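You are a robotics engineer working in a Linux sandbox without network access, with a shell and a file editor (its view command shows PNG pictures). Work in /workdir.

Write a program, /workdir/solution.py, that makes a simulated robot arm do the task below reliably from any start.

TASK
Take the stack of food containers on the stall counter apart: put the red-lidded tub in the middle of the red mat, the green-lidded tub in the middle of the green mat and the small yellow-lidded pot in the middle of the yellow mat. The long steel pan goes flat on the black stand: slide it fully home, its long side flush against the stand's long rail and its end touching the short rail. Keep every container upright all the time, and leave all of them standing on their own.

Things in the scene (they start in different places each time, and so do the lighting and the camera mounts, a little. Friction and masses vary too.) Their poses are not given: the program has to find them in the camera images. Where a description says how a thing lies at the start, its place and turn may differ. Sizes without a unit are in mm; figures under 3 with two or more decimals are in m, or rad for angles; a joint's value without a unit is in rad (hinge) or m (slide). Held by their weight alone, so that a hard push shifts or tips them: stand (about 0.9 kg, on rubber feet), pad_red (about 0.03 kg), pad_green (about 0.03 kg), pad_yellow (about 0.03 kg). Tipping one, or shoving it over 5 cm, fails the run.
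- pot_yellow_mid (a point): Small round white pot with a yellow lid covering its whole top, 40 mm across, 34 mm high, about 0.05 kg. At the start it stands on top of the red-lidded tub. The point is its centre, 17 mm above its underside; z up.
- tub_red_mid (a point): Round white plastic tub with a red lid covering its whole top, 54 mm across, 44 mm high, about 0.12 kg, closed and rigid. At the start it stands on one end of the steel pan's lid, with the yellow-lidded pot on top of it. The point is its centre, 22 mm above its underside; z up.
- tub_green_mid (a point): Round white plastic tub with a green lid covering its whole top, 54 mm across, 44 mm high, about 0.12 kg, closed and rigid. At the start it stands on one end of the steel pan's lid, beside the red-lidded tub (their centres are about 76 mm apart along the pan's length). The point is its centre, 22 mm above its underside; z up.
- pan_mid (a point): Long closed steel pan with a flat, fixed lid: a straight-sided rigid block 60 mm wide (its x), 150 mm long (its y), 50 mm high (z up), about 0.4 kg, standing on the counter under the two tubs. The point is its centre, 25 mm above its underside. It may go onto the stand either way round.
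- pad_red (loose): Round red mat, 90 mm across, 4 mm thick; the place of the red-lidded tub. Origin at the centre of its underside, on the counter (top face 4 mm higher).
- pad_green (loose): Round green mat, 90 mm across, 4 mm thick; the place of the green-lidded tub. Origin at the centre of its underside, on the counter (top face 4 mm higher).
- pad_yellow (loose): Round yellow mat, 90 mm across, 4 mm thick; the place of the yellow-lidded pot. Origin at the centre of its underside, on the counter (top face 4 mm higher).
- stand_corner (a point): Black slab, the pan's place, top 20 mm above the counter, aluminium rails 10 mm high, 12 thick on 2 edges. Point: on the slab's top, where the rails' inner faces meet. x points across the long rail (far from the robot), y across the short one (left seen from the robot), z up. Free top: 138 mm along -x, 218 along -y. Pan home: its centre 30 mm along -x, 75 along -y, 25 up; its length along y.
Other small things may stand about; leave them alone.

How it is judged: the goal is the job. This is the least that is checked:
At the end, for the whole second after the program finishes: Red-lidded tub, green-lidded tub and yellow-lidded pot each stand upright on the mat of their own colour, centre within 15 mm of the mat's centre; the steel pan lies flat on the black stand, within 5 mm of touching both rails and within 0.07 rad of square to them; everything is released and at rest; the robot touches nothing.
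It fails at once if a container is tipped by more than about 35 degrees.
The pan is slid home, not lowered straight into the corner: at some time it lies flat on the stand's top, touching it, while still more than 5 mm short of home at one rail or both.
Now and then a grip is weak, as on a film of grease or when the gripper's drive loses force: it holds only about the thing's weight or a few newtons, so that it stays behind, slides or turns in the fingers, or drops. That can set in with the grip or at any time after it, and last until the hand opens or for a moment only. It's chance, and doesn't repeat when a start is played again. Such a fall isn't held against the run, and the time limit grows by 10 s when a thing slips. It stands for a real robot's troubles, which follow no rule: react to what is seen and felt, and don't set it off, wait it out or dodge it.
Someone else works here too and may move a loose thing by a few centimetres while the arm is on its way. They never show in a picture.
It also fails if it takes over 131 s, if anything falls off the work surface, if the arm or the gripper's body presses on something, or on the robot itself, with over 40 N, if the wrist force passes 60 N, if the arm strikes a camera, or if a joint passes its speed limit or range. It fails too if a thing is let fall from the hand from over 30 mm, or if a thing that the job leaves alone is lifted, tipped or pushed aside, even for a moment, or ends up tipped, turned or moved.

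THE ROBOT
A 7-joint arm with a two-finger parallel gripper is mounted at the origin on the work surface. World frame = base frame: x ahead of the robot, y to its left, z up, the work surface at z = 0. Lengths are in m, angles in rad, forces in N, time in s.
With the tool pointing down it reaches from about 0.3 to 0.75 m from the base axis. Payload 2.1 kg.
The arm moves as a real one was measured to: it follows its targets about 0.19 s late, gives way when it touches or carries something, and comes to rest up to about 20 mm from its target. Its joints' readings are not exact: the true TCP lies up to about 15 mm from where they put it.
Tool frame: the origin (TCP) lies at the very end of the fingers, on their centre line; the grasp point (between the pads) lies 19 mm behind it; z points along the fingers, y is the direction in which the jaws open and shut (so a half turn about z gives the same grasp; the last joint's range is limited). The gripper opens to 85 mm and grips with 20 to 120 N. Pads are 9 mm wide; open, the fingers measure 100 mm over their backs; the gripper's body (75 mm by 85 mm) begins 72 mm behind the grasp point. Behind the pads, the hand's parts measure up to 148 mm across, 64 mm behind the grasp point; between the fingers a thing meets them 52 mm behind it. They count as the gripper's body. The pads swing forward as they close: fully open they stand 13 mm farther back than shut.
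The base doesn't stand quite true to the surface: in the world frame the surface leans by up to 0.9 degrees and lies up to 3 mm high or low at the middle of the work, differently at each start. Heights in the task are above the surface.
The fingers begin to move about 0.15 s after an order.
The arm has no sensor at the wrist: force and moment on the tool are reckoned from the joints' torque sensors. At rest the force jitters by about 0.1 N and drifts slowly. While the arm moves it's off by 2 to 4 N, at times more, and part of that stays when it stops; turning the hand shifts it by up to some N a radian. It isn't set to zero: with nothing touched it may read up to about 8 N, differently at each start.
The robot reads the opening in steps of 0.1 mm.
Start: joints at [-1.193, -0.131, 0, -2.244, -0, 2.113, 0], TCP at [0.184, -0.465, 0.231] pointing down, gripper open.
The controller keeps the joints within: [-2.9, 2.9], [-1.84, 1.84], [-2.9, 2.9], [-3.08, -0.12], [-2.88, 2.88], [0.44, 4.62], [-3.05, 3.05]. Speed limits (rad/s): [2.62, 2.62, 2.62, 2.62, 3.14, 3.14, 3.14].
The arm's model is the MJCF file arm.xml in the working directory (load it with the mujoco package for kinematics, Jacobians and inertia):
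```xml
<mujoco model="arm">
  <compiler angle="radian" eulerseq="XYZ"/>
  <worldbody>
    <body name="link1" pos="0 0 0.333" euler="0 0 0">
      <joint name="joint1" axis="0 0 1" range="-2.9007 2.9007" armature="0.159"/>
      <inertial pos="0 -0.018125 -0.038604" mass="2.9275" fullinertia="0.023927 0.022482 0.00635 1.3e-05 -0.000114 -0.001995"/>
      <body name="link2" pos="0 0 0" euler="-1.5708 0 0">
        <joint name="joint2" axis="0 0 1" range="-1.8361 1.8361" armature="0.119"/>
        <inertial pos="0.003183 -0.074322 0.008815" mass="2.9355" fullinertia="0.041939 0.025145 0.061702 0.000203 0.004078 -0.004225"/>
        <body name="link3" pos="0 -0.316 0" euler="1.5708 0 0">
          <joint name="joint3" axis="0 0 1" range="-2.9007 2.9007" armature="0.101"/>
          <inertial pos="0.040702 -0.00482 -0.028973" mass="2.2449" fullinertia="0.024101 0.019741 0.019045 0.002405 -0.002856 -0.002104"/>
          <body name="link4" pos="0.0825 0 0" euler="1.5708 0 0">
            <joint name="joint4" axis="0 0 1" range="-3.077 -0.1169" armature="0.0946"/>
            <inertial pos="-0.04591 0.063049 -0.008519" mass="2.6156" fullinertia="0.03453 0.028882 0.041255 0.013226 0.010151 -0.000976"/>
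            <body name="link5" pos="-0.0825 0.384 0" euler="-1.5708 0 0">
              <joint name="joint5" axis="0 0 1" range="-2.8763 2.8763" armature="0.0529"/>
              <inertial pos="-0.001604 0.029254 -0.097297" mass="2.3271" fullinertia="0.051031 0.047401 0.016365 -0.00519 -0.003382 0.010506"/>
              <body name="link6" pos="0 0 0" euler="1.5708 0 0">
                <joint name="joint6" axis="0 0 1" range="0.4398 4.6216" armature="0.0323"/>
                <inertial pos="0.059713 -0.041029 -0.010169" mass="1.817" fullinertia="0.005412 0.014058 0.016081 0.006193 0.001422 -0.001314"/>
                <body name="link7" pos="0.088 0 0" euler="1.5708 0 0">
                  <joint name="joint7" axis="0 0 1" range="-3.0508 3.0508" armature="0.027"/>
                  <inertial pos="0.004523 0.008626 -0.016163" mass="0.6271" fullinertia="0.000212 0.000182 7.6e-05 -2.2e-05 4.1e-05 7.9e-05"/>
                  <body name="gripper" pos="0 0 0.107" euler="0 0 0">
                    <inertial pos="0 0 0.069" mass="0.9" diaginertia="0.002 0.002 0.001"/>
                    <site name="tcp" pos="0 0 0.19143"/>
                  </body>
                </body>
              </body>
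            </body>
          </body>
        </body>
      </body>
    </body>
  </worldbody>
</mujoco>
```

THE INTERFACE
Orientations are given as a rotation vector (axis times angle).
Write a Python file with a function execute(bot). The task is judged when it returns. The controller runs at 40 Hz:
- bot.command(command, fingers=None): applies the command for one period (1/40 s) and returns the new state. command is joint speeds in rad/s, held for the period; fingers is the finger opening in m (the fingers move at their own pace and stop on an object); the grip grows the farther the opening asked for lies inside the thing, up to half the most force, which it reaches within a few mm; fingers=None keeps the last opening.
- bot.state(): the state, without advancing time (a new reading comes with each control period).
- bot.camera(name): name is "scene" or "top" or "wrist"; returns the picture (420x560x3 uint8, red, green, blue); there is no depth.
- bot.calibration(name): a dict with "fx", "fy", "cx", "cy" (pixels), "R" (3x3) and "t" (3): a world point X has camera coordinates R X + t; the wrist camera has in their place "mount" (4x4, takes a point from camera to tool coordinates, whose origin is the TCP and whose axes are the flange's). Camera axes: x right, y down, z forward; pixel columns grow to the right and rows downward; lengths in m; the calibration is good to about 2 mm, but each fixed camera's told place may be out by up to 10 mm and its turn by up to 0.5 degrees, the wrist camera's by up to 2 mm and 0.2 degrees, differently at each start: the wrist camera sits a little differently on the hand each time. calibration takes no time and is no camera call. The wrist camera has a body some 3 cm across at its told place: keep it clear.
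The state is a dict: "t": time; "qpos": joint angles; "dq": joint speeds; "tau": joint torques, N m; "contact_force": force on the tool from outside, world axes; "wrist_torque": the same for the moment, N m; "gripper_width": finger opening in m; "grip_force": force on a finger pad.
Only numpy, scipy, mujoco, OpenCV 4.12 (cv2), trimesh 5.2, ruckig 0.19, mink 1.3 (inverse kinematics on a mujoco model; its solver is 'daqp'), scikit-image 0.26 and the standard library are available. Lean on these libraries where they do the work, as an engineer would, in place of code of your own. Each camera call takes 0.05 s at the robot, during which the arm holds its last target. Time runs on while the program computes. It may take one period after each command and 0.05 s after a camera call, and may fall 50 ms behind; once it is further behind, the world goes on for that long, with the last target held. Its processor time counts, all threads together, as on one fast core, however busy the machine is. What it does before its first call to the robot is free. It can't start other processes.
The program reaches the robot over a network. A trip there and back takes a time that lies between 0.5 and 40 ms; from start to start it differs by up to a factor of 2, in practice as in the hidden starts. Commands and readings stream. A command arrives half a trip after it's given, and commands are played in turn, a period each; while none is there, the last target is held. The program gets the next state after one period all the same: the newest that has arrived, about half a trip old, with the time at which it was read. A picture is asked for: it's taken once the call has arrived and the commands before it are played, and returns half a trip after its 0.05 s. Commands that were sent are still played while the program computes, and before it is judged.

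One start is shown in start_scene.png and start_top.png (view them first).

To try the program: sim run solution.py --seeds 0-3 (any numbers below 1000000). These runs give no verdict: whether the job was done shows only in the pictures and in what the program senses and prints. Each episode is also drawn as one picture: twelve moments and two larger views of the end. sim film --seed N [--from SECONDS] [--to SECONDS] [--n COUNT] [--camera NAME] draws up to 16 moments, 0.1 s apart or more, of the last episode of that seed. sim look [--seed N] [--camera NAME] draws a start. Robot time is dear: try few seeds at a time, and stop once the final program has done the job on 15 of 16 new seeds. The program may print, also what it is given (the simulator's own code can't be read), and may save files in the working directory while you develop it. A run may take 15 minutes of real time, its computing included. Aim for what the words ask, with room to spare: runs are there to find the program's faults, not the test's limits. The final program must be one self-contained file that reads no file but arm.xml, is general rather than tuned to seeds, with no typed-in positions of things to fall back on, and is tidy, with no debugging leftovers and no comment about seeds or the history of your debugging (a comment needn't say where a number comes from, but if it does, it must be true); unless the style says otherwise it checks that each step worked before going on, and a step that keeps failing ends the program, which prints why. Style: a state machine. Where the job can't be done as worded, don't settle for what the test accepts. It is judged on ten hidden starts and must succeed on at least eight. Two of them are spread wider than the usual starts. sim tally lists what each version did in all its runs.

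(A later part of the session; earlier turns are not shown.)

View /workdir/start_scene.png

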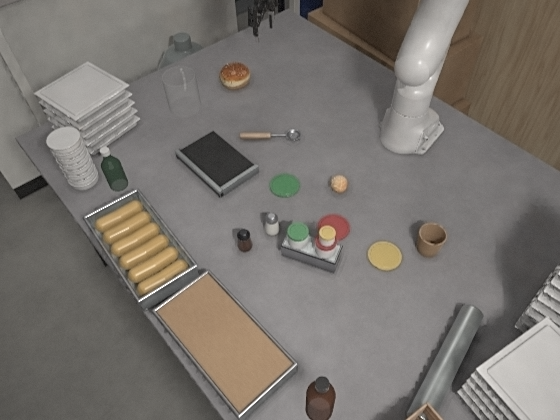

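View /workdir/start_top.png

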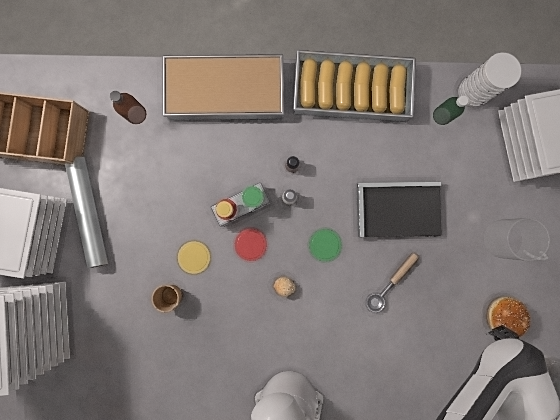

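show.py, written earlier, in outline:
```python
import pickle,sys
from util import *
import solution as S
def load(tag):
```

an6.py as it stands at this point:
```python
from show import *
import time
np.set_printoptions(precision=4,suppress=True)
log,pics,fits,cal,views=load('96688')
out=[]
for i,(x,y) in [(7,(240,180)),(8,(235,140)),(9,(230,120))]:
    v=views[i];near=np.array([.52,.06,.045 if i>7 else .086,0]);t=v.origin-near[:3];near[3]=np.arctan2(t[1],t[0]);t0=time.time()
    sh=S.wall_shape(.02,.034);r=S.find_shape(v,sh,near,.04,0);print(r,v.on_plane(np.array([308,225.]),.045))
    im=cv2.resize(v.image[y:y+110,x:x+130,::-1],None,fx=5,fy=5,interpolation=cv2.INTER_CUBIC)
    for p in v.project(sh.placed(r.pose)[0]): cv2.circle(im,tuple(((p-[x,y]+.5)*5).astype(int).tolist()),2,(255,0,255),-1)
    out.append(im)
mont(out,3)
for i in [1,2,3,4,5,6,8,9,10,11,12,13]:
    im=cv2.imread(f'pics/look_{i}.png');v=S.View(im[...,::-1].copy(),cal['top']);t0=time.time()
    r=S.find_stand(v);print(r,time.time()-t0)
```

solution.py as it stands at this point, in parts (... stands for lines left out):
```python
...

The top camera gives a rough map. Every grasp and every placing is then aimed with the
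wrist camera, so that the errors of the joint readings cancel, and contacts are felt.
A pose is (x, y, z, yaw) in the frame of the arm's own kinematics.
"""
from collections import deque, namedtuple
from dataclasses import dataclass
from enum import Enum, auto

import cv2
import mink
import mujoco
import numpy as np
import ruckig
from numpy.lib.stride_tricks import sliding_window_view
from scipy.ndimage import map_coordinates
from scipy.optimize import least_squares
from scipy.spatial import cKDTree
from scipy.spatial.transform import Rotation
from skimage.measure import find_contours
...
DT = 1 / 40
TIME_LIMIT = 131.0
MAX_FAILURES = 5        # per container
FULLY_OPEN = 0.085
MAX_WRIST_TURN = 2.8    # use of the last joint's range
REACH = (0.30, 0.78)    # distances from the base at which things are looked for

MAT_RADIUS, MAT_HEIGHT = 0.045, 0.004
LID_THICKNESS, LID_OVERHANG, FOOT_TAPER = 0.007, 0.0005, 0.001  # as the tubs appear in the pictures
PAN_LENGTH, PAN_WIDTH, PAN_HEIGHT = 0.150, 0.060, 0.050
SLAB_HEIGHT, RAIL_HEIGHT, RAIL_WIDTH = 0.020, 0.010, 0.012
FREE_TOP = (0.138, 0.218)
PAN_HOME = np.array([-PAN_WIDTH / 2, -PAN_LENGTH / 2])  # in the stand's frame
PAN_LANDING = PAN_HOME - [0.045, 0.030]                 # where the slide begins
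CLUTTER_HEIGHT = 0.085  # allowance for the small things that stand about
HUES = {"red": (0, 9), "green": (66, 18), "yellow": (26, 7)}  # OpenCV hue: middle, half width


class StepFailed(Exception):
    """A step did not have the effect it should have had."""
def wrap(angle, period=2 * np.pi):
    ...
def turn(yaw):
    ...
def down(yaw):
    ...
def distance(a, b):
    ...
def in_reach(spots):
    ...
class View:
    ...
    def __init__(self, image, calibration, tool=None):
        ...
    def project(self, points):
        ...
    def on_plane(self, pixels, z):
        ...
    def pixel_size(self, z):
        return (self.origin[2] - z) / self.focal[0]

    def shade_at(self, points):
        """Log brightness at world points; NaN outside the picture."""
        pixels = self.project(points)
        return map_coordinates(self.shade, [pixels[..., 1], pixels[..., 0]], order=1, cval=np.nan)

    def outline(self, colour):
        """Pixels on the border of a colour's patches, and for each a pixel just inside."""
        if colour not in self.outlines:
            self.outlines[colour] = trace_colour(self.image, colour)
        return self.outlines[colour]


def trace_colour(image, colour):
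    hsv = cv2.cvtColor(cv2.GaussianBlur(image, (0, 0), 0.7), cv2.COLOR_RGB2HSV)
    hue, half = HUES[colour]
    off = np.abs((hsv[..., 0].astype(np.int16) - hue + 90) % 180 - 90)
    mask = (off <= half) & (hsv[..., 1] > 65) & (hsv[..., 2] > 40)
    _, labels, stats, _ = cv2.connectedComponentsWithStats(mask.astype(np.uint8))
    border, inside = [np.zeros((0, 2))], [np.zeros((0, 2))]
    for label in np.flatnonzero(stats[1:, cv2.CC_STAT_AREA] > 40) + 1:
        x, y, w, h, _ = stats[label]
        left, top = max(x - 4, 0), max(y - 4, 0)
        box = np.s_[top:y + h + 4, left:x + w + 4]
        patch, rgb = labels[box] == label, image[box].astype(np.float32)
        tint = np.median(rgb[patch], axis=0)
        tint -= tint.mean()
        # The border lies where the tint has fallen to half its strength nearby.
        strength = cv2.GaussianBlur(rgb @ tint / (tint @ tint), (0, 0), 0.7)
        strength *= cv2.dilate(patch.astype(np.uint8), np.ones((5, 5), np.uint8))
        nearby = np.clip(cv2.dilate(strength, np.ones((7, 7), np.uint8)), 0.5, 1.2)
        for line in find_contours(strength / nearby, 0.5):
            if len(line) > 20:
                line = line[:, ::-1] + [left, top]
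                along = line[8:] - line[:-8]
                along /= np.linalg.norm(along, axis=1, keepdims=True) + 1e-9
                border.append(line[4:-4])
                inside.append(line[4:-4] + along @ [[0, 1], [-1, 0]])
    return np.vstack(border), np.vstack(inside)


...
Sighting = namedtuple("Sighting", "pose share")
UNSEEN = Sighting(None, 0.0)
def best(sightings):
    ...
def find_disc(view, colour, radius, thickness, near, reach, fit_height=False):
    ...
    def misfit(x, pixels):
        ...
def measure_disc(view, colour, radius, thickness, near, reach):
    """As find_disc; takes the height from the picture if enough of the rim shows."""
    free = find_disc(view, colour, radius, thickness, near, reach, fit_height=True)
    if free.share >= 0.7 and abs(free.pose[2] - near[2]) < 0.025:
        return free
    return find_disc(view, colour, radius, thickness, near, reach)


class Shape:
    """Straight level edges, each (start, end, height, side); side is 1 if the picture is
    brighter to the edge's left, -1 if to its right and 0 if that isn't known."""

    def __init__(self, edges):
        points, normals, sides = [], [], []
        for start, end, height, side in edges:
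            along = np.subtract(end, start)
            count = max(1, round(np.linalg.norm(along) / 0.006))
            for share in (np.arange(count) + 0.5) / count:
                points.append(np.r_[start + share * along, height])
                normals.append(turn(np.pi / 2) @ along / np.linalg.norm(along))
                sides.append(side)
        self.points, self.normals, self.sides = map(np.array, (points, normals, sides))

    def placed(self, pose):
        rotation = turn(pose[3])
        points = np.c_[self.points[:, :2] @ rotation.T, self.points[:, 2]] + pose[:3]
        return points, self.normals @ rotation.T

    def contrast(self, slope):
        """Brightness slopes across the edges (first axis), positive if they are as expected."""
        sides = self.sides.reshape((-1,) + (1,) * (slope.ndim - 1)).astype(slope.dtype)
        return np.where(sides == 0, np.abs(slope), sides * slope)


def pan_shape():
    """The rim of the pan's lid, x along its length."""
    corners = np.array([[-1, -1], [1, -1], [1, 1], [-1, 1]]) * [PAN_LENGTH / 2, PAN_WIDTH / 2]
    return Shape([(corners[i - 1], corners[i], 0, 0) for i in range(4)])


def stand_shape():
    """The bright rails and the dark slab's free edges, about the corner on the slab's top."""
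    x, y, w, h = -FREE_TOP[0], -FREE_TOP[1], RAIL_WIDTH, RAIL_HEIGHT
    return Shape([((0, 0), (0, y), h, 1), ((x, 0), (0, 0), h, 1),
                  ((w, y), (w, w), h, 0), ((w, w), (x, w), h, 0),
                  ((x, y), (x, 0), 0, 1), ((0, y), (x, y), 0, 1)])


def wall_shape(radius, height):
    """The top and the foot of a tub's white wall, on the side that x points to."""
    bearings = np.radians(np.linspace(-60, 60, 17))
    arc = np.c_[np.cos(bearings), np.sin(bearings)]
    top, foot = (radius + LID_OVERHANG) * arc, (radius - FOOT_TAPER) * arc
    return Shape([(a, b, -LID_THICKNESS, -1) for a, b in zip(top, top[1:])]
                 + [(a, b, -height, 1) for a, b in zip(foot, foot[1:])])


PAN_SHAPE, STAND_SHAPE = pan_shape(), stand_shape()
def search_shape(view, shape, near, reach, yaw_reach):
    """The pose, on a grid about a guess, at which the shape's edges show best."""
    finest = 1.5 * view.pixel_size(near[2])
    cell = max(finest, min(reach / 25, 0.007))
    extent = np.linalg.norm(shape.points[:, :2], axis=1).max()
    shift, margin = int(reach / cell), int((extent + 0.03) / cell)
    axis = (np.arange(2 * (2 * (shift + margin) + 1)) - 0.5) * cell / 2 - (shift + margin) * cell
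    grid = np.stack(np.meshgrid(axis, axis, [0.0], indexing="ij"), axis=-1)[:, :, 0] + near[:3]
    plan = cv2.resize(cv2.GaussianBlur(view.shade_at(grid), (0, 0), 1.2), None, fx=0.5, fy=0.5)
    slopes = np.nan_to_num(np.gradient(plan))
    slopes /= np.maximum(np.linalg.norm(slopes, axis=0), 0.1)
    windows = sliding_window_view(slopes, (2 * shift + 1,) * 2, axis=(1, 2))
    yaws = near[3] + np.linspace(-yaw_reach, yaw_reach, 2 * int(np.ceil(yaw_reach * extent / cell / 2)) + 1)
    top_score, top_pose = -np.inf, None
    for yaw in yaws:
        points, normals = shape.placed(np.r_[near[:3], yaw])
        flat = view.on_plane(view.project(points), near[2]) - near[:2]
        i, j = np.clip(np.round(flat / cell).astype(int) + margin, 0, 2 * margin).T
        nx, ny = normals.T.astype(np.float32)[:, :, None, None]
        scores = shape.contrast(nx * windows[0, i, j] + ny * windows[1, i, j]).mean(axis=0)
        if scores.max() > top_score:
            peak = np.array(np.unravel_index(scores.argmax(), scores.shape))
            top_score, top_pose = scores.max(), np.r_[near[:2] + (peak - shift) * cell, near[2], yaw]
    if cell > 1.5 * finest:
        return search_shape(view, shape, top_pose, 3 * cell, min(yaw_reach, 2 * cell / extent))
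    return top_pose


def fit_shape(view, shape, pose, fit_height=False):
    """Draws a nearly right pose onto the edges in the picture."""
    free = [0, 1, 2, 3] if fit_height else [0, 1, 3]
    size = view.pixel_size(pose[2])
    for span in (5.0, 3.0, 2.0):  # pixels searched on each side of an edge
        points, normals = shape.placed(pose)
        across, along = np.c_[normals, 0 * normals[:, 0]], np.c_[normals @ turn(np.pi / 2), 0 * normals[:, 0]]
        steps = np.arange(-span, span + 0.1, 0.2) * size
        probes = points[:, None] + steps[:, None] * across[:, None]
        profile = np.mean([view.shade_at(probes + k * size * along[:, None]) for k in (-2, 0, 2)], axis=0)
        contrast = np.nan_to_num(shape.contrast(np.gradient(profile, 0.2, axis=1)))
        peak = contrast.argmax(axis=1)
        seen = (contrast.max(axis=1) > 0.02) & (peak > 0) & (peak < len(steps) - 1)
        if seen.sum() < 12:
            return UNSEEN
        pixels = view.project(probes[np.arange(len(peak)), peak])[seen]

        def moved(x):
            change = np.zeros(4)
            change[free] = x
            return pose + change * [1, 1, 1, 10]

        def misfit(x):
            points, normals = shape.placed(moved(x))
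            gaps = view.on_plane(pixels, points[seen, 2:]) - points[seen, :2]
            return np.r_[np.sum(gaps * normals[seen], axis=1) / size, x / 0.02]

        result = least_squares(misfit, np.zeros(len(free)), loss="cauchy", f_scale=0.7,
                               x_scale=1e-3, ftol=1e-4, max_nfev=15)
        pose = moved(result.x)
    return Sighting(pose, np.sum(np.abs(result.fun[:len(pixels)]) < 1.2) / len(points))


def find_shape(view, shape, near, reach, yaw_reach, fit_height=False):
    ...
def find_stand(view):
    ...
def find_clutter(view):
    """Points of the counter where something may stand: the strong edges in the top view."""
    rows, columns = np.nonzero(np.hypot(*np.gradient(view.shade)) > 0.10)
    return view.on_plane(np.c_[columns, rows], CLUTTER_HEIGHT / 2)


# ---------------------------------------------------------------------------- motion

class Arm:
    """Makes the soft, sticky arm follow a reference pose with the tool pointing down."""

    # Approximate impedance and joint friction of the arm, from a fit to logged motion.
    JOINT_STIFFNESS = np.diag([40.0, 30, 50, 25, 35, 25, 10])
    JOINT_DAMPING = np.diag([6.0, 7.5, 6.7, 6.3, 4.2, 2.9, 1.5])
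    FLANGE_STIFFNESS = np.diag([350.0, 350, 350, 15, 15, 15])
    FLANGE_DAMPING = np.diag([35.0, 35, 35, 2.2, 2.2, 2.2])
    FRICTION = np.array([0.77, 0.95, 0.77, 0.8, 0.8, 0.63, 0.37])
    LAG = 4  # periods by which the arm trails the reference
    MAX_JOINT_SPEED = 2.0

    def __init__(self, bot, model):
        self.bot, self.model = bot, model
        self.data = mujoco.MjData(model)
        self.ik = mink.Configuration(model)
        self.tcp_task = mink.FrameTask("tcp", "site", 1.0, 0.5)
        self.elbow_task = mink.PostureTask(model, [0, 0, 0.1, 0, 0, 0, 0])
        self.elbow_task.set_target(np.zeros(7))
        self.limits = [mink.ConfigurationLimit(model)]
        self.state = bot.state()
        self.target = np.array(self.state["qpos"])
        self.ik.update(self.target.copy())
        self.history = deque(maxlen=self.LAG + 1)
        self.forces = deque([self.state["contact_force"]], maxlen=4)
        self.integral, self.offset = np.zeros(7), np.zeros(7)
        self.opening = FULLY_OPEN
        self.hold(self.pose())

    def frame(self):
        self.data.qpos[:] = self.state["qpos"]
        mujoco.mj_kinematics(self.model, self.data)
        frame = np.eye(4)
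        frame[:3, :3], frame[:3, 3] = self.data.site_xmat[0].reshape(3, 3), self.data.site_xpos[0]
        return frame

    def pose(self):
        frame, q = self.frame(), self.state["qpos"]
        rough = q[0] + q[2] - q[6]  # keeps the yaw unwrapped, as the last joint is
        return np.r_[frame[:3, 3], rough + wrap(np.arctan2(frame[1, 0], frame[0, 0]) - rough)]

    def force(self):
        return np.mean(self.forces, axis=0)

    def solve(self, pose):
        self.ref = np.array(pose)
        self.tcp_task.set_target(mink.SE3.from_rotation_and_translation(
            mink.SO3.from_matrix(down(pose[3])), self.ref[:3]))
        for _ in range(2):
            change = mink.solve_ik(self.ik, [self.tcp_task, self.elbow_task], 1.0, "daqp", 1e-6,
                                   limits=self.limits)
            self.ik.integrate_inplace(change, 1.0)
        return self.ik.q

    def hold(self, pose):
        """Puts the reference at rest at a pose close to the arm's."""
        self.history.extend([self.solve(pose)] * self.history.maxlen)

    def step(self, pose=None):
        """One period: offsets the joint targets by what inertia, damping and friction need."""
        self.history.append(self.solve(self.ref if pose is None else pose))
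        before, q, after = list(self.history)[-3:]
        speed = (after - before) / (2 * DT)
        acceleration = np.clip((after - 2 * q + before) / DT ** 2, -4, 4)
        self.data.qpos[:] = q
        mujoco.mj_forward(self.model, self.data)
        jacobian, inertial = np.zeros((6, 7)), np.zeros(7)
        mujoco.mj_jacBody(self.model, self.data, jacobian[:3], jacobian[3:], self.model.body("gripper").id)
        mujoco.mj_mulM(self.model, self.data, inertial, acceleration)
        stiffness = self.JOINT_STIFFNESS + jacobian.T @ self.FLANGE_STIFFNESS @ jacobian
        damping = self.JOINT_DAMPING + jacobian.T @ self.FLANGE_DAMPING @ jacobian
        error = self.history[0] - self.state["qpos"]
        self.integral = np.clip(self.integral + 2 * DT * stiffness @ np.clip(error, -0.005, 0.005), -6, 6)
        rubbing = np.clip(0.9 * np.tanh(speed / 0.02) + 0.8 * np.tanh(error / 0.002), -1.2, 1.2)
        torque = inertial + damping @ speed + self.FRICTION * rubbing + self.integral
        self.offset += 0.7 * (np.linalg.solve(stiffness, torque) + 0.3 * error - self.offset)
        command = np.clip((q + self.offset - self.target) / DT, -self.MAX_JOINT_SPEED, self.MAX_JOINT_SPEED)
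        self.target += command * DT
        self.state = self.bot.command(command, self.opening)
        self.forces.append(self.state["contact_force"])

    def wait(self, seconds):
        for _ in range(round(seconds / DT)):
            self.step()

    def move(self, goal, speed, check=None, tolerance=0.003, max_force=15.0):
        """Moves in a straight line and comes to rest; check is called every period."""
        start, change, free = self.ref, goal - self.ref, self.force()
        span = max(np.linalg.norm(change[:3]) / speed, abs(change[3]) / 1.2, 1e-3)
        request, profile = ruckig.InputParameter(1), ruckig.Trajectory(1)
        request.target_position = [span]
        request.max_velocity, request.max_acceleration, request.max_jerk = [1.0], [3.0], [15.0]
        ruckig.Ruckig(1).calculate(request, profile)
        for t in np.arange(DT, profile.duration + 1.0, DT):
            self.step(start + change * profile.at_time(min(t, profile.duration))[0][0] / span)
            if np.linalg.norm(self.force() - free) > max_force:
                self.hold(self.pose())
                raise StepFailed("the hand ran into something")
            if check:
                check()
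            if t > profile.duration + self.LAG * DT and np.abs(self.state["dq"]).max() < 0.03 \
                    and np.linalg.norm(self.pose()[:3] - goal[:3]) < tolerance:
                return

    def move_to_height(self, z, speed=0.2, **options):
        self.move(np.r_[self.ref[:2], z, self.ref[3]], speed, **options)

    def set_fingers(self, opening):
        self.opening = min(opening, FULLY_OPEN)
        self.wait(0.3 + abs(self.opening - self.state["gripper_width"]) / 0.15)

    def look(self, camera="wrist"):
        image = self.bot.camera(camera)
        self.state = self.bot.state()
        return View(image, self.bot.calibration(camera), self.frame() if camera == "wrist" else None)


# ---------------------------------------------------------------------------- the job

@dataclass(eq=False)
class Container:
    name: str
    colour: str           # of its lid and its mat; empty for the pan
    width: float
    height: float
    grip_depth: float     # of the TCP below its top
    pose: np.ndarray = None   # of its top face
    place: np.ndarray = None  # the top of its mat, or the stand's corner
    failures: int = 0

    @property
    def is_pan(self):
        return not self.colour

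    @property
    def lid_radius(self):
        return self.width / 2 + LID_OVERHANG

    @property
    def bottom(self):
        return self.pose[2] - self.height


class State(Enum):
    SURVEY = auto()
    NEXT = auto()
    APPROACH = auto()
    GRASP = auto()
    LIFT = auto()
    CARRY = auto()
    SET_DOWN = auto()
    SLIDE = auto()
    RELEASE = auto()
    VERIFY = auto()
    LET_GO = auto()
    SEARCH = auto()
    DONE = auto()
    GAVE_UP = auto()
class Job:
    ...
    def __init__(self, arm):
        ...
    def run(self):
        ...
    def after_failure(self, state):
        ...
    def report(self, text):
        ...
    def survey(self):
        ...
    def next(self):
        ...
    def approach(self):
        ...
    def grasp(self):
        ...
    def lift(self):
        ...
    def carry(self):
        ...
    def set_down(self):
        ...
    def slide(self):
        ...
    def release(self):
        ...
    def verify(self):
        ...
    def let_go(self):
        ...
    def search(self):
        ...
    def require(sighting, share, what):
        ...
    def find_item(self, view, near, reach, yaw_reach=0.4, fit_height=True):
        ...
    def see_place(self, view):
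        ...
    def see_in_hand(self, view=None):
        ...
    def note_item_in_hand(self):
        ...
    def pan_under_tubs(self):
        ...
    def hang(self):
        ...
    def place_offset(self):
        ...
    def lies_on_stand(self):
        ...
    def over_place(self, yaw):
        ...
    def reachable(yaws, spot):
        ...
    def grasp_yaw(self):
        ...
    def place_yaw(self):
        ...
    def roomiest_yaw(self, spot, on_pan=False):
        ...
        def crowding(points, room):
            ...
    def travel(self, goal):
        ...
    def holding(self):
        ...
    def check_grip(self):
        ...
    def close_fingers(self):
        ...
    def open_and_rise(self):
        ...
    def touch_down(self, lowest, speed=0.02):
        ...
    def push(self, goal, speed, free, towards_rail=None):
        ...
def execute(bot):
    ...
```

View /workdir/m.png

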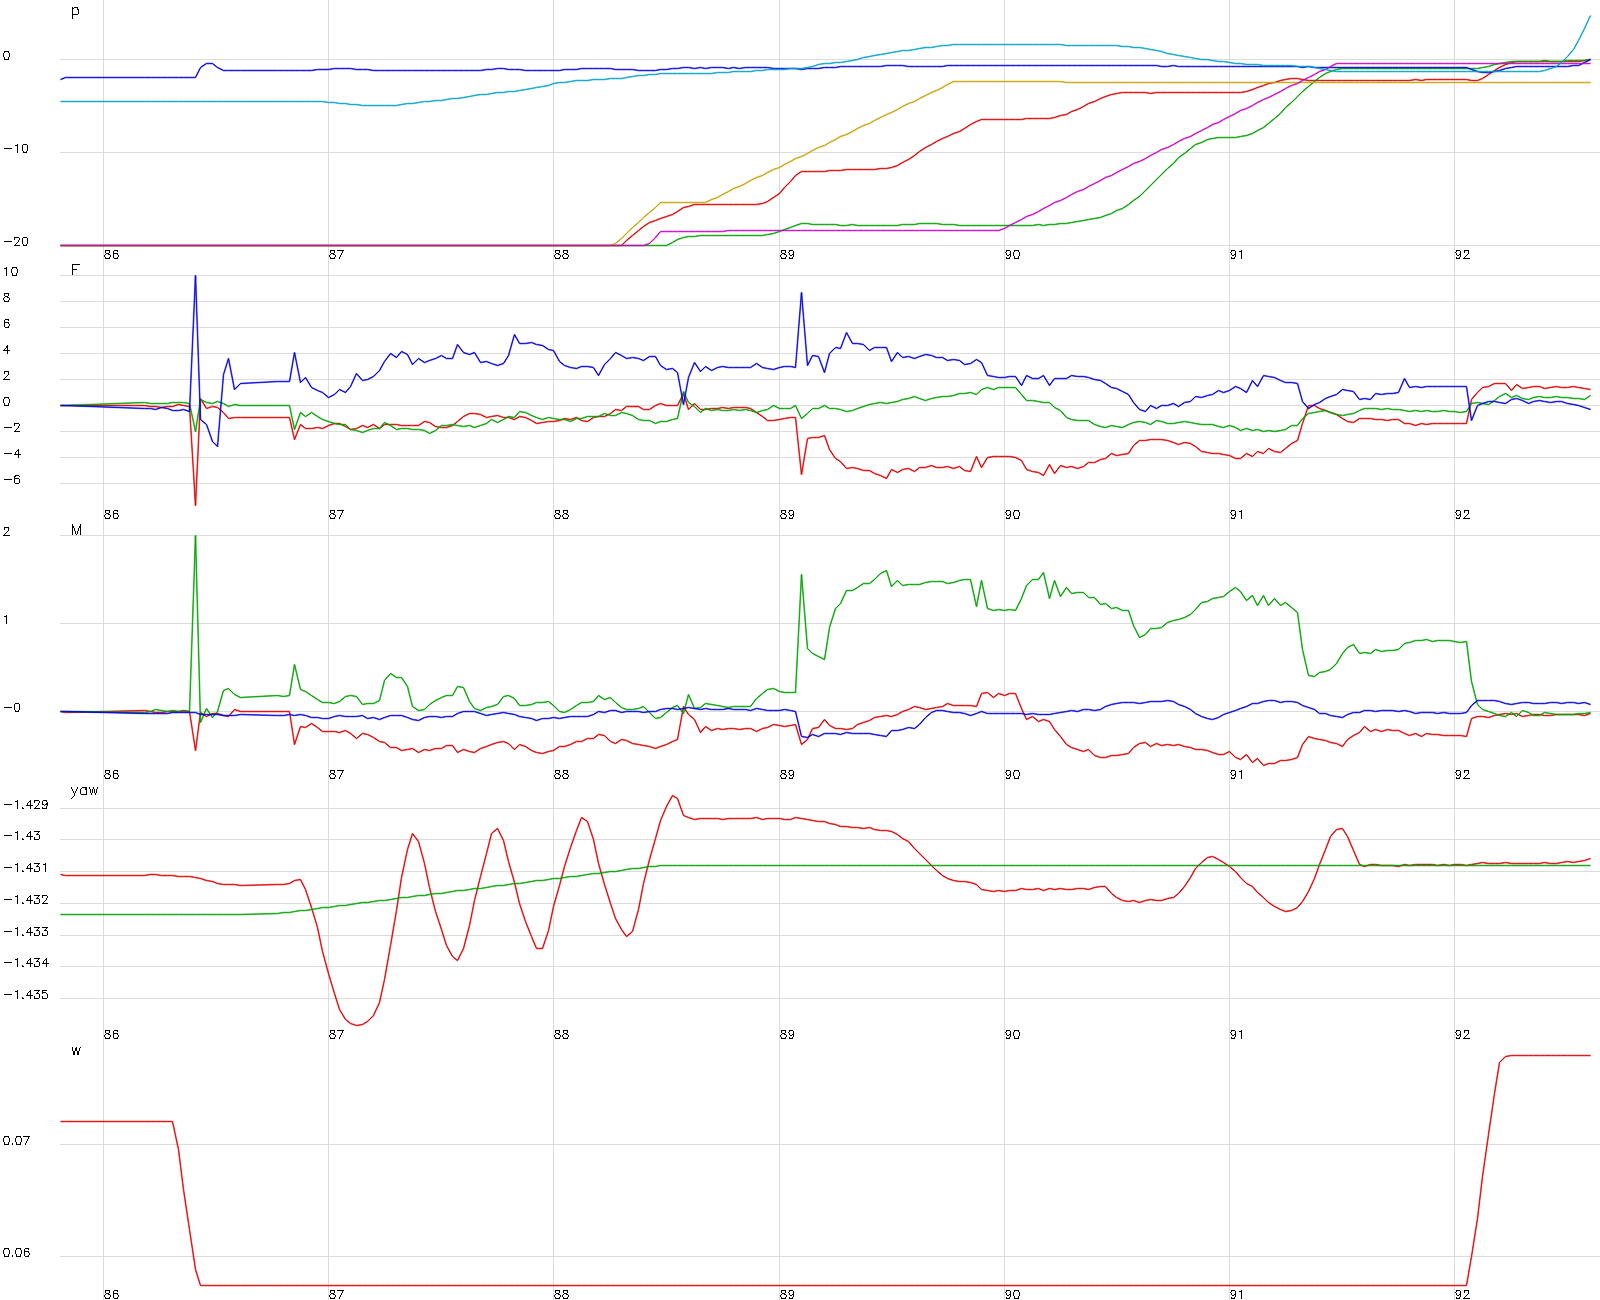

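```bash
cd /workdir; python - <<'E'
s=open('solution.py').read()
def rep(a,b):
    global s
    assert s.count(a)==1,a
    s=s.replace(a,b)
def block(a,b,new):
    global s
    i=s.index(a);j=s.index(b,i);s=s[:i]+new+s[j:]
rep("from enum import Enum, auto\n","from enum import Enum, auto\nfrom itertools import product\n")
rep("[0.045, 0.030] ","[0.040, 0.025] ")
block("    def outline(self","def trace_colour",'''    def hide(self, points, margin=4):
        """Blanks out what lies behind the convex body that the world points span."""
        hull = cv2.convexHull(np.round(self.project(points)).astype(np.int32))
        cv2.fillConvexPoly(self.shade, hull, np.nan)
        cv2.polylines(self.shade, [hull], True, np.nan, 2 * margin + 1)

    def outline(self, colour):
        """Pixels on the border of a colour's patches, and for each a pixel just inside."""
        if colour not in self.outlines:
            self.outlines[colour] = trace_colour(self.image, colour)
        border, inside = self.outlines[colour]
        columns, rows = np.round(border).astype(int).T
        visible = np.isfinite(self.shade[rows, columns])
        return border[visible], inside[visible]


''')
block("def pan_shape","def wall_shape",'''def pan_shape():
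    """The pan's lid, x along its length; it is brighter than the narrow bevel around it."""
    half = np.array([PAN_LENGTH, PAN_WIDTH]) / 2 - 0.0007
    corners = half * [[-1, -1], [1, -1], [1, 1], [-1, 1]]
    return Shape([(corners[i - 1], corners[i], 0, 1) for i in range(4)])


def stand_shape():
    """The tops of the bright rails, about the corner on the slab's top."""
    x, y, w = -FREE_TOP[0], -FREE_TOP[1], RAIL_WIDTH
    corners = [(0, 0), (0, y), (w, y), (w, w), (x, w), (x, 0)]
    return Shape([(corners[i - 1], corners[i], RAIL_HEIGHT, 1) for i in range(6)])


''')
rep("np.linalg.norm(along) / 0.006","np.linalg.norm(along) / 0.005")
rep('''    """Straight level edges, each (start, end, height, side); side is 1 if the picture is
    brighter to the edge's left, -1 if to its right and 0 if that isn't known."""''','''    """Straight level edges, each (start, end, height) and brighter on its left."""''')
rep("points, normals, sides = [], [], []","points, normals = [], []")
rep("start, end, height, side in","start, end, height in")
rep("                sides.append(side)\n        self.points, self.normals, self.sides = map(np.array, (points, normals, sides))","        self.points, self.normals = np.array(points), np.array(normals)")
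block("\n    def contrast","\n\ndef pan_shape","")
rep("corners[i], 0, 1)","corners[i], 0)");rep("RAIL_HEIGHT, 1)","RAIL_HEIGHT)")
rep("(a, b, -LID_THICKNESS, -1)","(b, a, -LID_THICKNESS)");rep("(a, b, -height, 1)","(a, b, -height)")
rep("shape.contrast(nx * windows[0, i, j] + ny * windows[1, i, j])","(nx * windows[0, i, j] + ny * windows[1, i, j])")
rep("contrast = np.nan_to_num(shape.contrast(np.gradient(profile, 0.2, axis=1)))","contrast = np.nan_to_num(np.gradient(profile, 0.2, axis=1))")
rep('''    return Sighting(pose, np.sum(np.abs(result.fun[:len(pixels)]) < 1.2) / len(points))''','''    # The edges of both directions must be there: the poorer of the two counts.
    matched, visible = np.zeros(len(points), bool), np.isfinite(profile).all(axis=1)
    matched[seen] = np.abs(result.fun[:len(pixels)]) < 1.2
    crosswise = np.abs(shape.normals[:, 0]) > 0.7
    return Sighting(pose, min(np.sum(matched & visible & group) / max(np.sum(visible & group), 8)
                              for group in (crosswise, ~crosswise)))''')
block("    def set_fingers","# ------",'''    def set_fingers(self, opening):
        """Moves the fingers gently: as they close they also swing down."""
        goal = min(opening, FULLY_OPEN)
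        start = self.state["gripper_width"]
        for self.opening in np.linspace(start, goal, int(abs(goal - start) / 0.08 / DT) + 2)[1:]:
            self.step()
        self.wait(0.3)

    def look(self, camera="wrist"):
        image, calibration = self.bot.camera(camera), self.bot.calibration(camera)
        self.state = self.bot.state()
        if camera != "wrist":
            return View(image, calibration)
        frame = self.frame()
        view = View(image, calibration, frame)
        for part in hand_parts(self.state["gripper_width"]):
            view.hide(part @ frame[:3, :3].T + frame[:3, 3])
        return view


''')
rep('''class Arm:''','''def hand_parts(opening):
    """Corners, in the tool frame, of bodies that enclose the hand as the wrist camera sees it."""
    def box(x, ys, zs):
        return list(product((-x, x), ys, zs))

    gap = opening / 2
    finger = box(0.005, (gap + 0.002, gap + 0.010), (-0.006, -0.04)) + box(0.008, (gap + 0.02,), (-0.05,))
    inner_link = box(0.018, (gap + 0.002, gap + 0.012), (-0.052,)) + box(0.020, (0.008, 0.03), (-0.085,))
    outer_link = box(0.014, (gap + 0.008, gap + 0.03), (-0.052,)) + box(0.014, (0.03, 0.075), (-0.09,))
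    sides = [np.multiply(part, [1, side, 1]) for part in (finger, inner_link, outer_link) for side in (1, -1)]
    return sides + [np.array(box(0.003, (-0.04, 0.04), (-0.079, -0.11)))]


class Arm:''')
rep('''    @property
    def bottom''','''    def hull(self):
        """World points that span it."""
        if self.is_pan:
            rim = np.array(list(product((-PAN_LENGTH / 2, PAN_LENGTH / 2), (-PAN_WIDTH / 2, PAN_WIDTH / 2))))
        else:
            rim = np.array([turn(bearing)[0] for bearing in np.linspace(0, 2 * np.pi, 24)]) * self.lid_radius
        rim = rim @ turn(self.pose[3]).T + self.pose[:2]
        return np.array([(x, y, z) for x, y in rim for z in (self.bottom, self.pose[2])])

    @property
    def bottom''')
open('solution.py','w').write(s)
E
cat > an8.py <<'E'
from show import *
np.set_printoptions(precision=4,suppress=True)
log,pics,fits,cal,views=load('s1')
out=[]
for i in (2,4,16,44,45,47,49,55,57):
    v=views[i];T=fk(pics[i][2]['qpos'])
    for part in S.hand_parts(pics[i][2]['gripper_width']): v.hide(part@T[:3,:3].T+T[:3,3])
    im=v.image[...,::-1].copy()
    f=[f for f in fits if f[0]==i and f[2][0]=='pan'] if i>40 else []
    if f:
        near=f[0][4][0].copy()
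        if i==49:
            y=np.arctan2(T[1,0],T[0,0]);near=np.r_[T[:3,3]+[0,0,.027],y]
        r=S.find_shape(v,S.PAN_SHAPE,near,.006 if i in(47,49) else .05,.05,True);print(i,r,r.pose[2]-T[2,3]);draw(im,v,'s',['pan'],r,(255,0,255))
        if i>=49:
            c=S.Container('p','',.06,.05,.03,r.pose);v.hide(c.hull())
            for fh in(False,True):
                r=S.find_shape(v,S.STAND_SHAPE,np.array([.6,.4,.019,.1]),.06,.3,fh);print('  ',r)
            draw(im,v,'s',['stand'],r,(255,255,0))
    im[np.isnan(v.shade),1]+=60
    out.append(im)
mont(out,3)
print(S.find_stand(views[0]))
for i in [1,2,3,4,5,6,8,9,10,11,12,13]:
    im=cv2.imread(f'pics/look_{i}.png');v=S.View(im[...,::-1].copy(),cal['top'])
    r=S.find_stand(v);print(r)
E
OMP_NUM_THREADS=1 python an8.py
```

View /workdir/m.png

```text
44 Sighting(pose=array([ 0.6092, -0.2217,  0.0513,  1.4696]), share=np.float64(0.9444444444444444)) -0.07195108260333449
45 Sighting(pose=array([ 0.6092, -0.221 ,  0.0509,  1.4707]), share=np.float64(1.0)) -0.028236157661756453
47 Sighting(pose=array([ 0.6092, -0.2192,  0.0517, -1.6709]), share=np.float64(1.0)) 0.029177003176288116
49 Sighting(pose=array([ 0.524 ,  0.3003,  0.1566, -1.425 ]), share=np.float64(0.6666666666666666)) 0.02992658366972084
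   Sighting(pose=array([0.6036, 0.4008, 0.019 , 0.1343]), share=np.float64(0.9655172413793104))
   Sighting(pose=array([0.6044, 0.4011, 0.0171, 0.1342]), share=np.float64(0.9661016949152542))
55 Sighting(pose=array([ 0.5903,  0.3236,  0.0741, -1.4382]), share=np.float64(0.8666666666666667)) -0.06160990072144684
   Sighting(pose=array([0.612 , 0.4021, 0.019 , 0.1336]), share=np.float64(0.7272727272727273))
   Sighting(pose=array([0.6108, 0.4017, 0.0251, 0.133 ]), share=np.float64(1.0))
57 Sighting(pose=array([ 0.5887,  0.3341,  0.0737, -1.4362]), share=np.float64(0.7058823529411765)) -0.018183778555866073
   Sighting(pose=array([0.6079, 0.4028, 0.019 , 0.1327]), share=np.float64(0.25))
   Sighting(pose=array([0.6067, 0.4028, 0.0161, 0.1329]), share=np.float64(0.25))
Sighting(pose=array([0.5847, 0.4173, 0.02  , 0.1416]), share=np.float64(1.0))
Sighting(pose=array([ 0.6365, -0.1265,  0.02  , -0.2284]), share=np.float64(1.0))
Sighting(pose=array([0.5847, 0.4173, 0.02  , 0.1416]), share=np.float64(1.0))
Sighting(pose=array([ 0.6751,  0.2631,  0.02  , -0.0211]), share=np.float64(1.0))
Sighting(pose=array([0.6719, 0.2282, 0.02  , 0.1255]), share=np.float64(0.95))
Sighting(pose=array([ 0.6083, -0.1315,  0.02  ,  0.1851]), share=np.float64(0.9782608695652174))
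Sighting(pose=array([ 0.6738, -0.1442,  0.02  ,  0.258 ]), share=np.float64(0.95))
Sighting(pose=array([ 0.592 , -0.1628,  0.02  ,  0.2397]), share=np.float64(1.0))
Sighting(pose=array([ 0.6844,  0.1685,  0.02  , -0.0317]), share=np.float64(0.9782608695652174))
Sighting(pose=array([ 0.6037, -0.1669,  0.02  , -0.1583]), share=np.float64(0.95))
Sighting(pose=array([0.6347, 0.207 , 0.02  , 0.1638]), share=np.float64(0.9666666666666667))
Sighting(pose=array([0.6058, 0.2535, 0.02  , 0.1764]), share=np.float64(0.9565217391304348))
Sighting(pose=array([ 0.5847, -0.2313,  0.02  , -0.091 ]), share=np.float64(0.9891304347826086))
```

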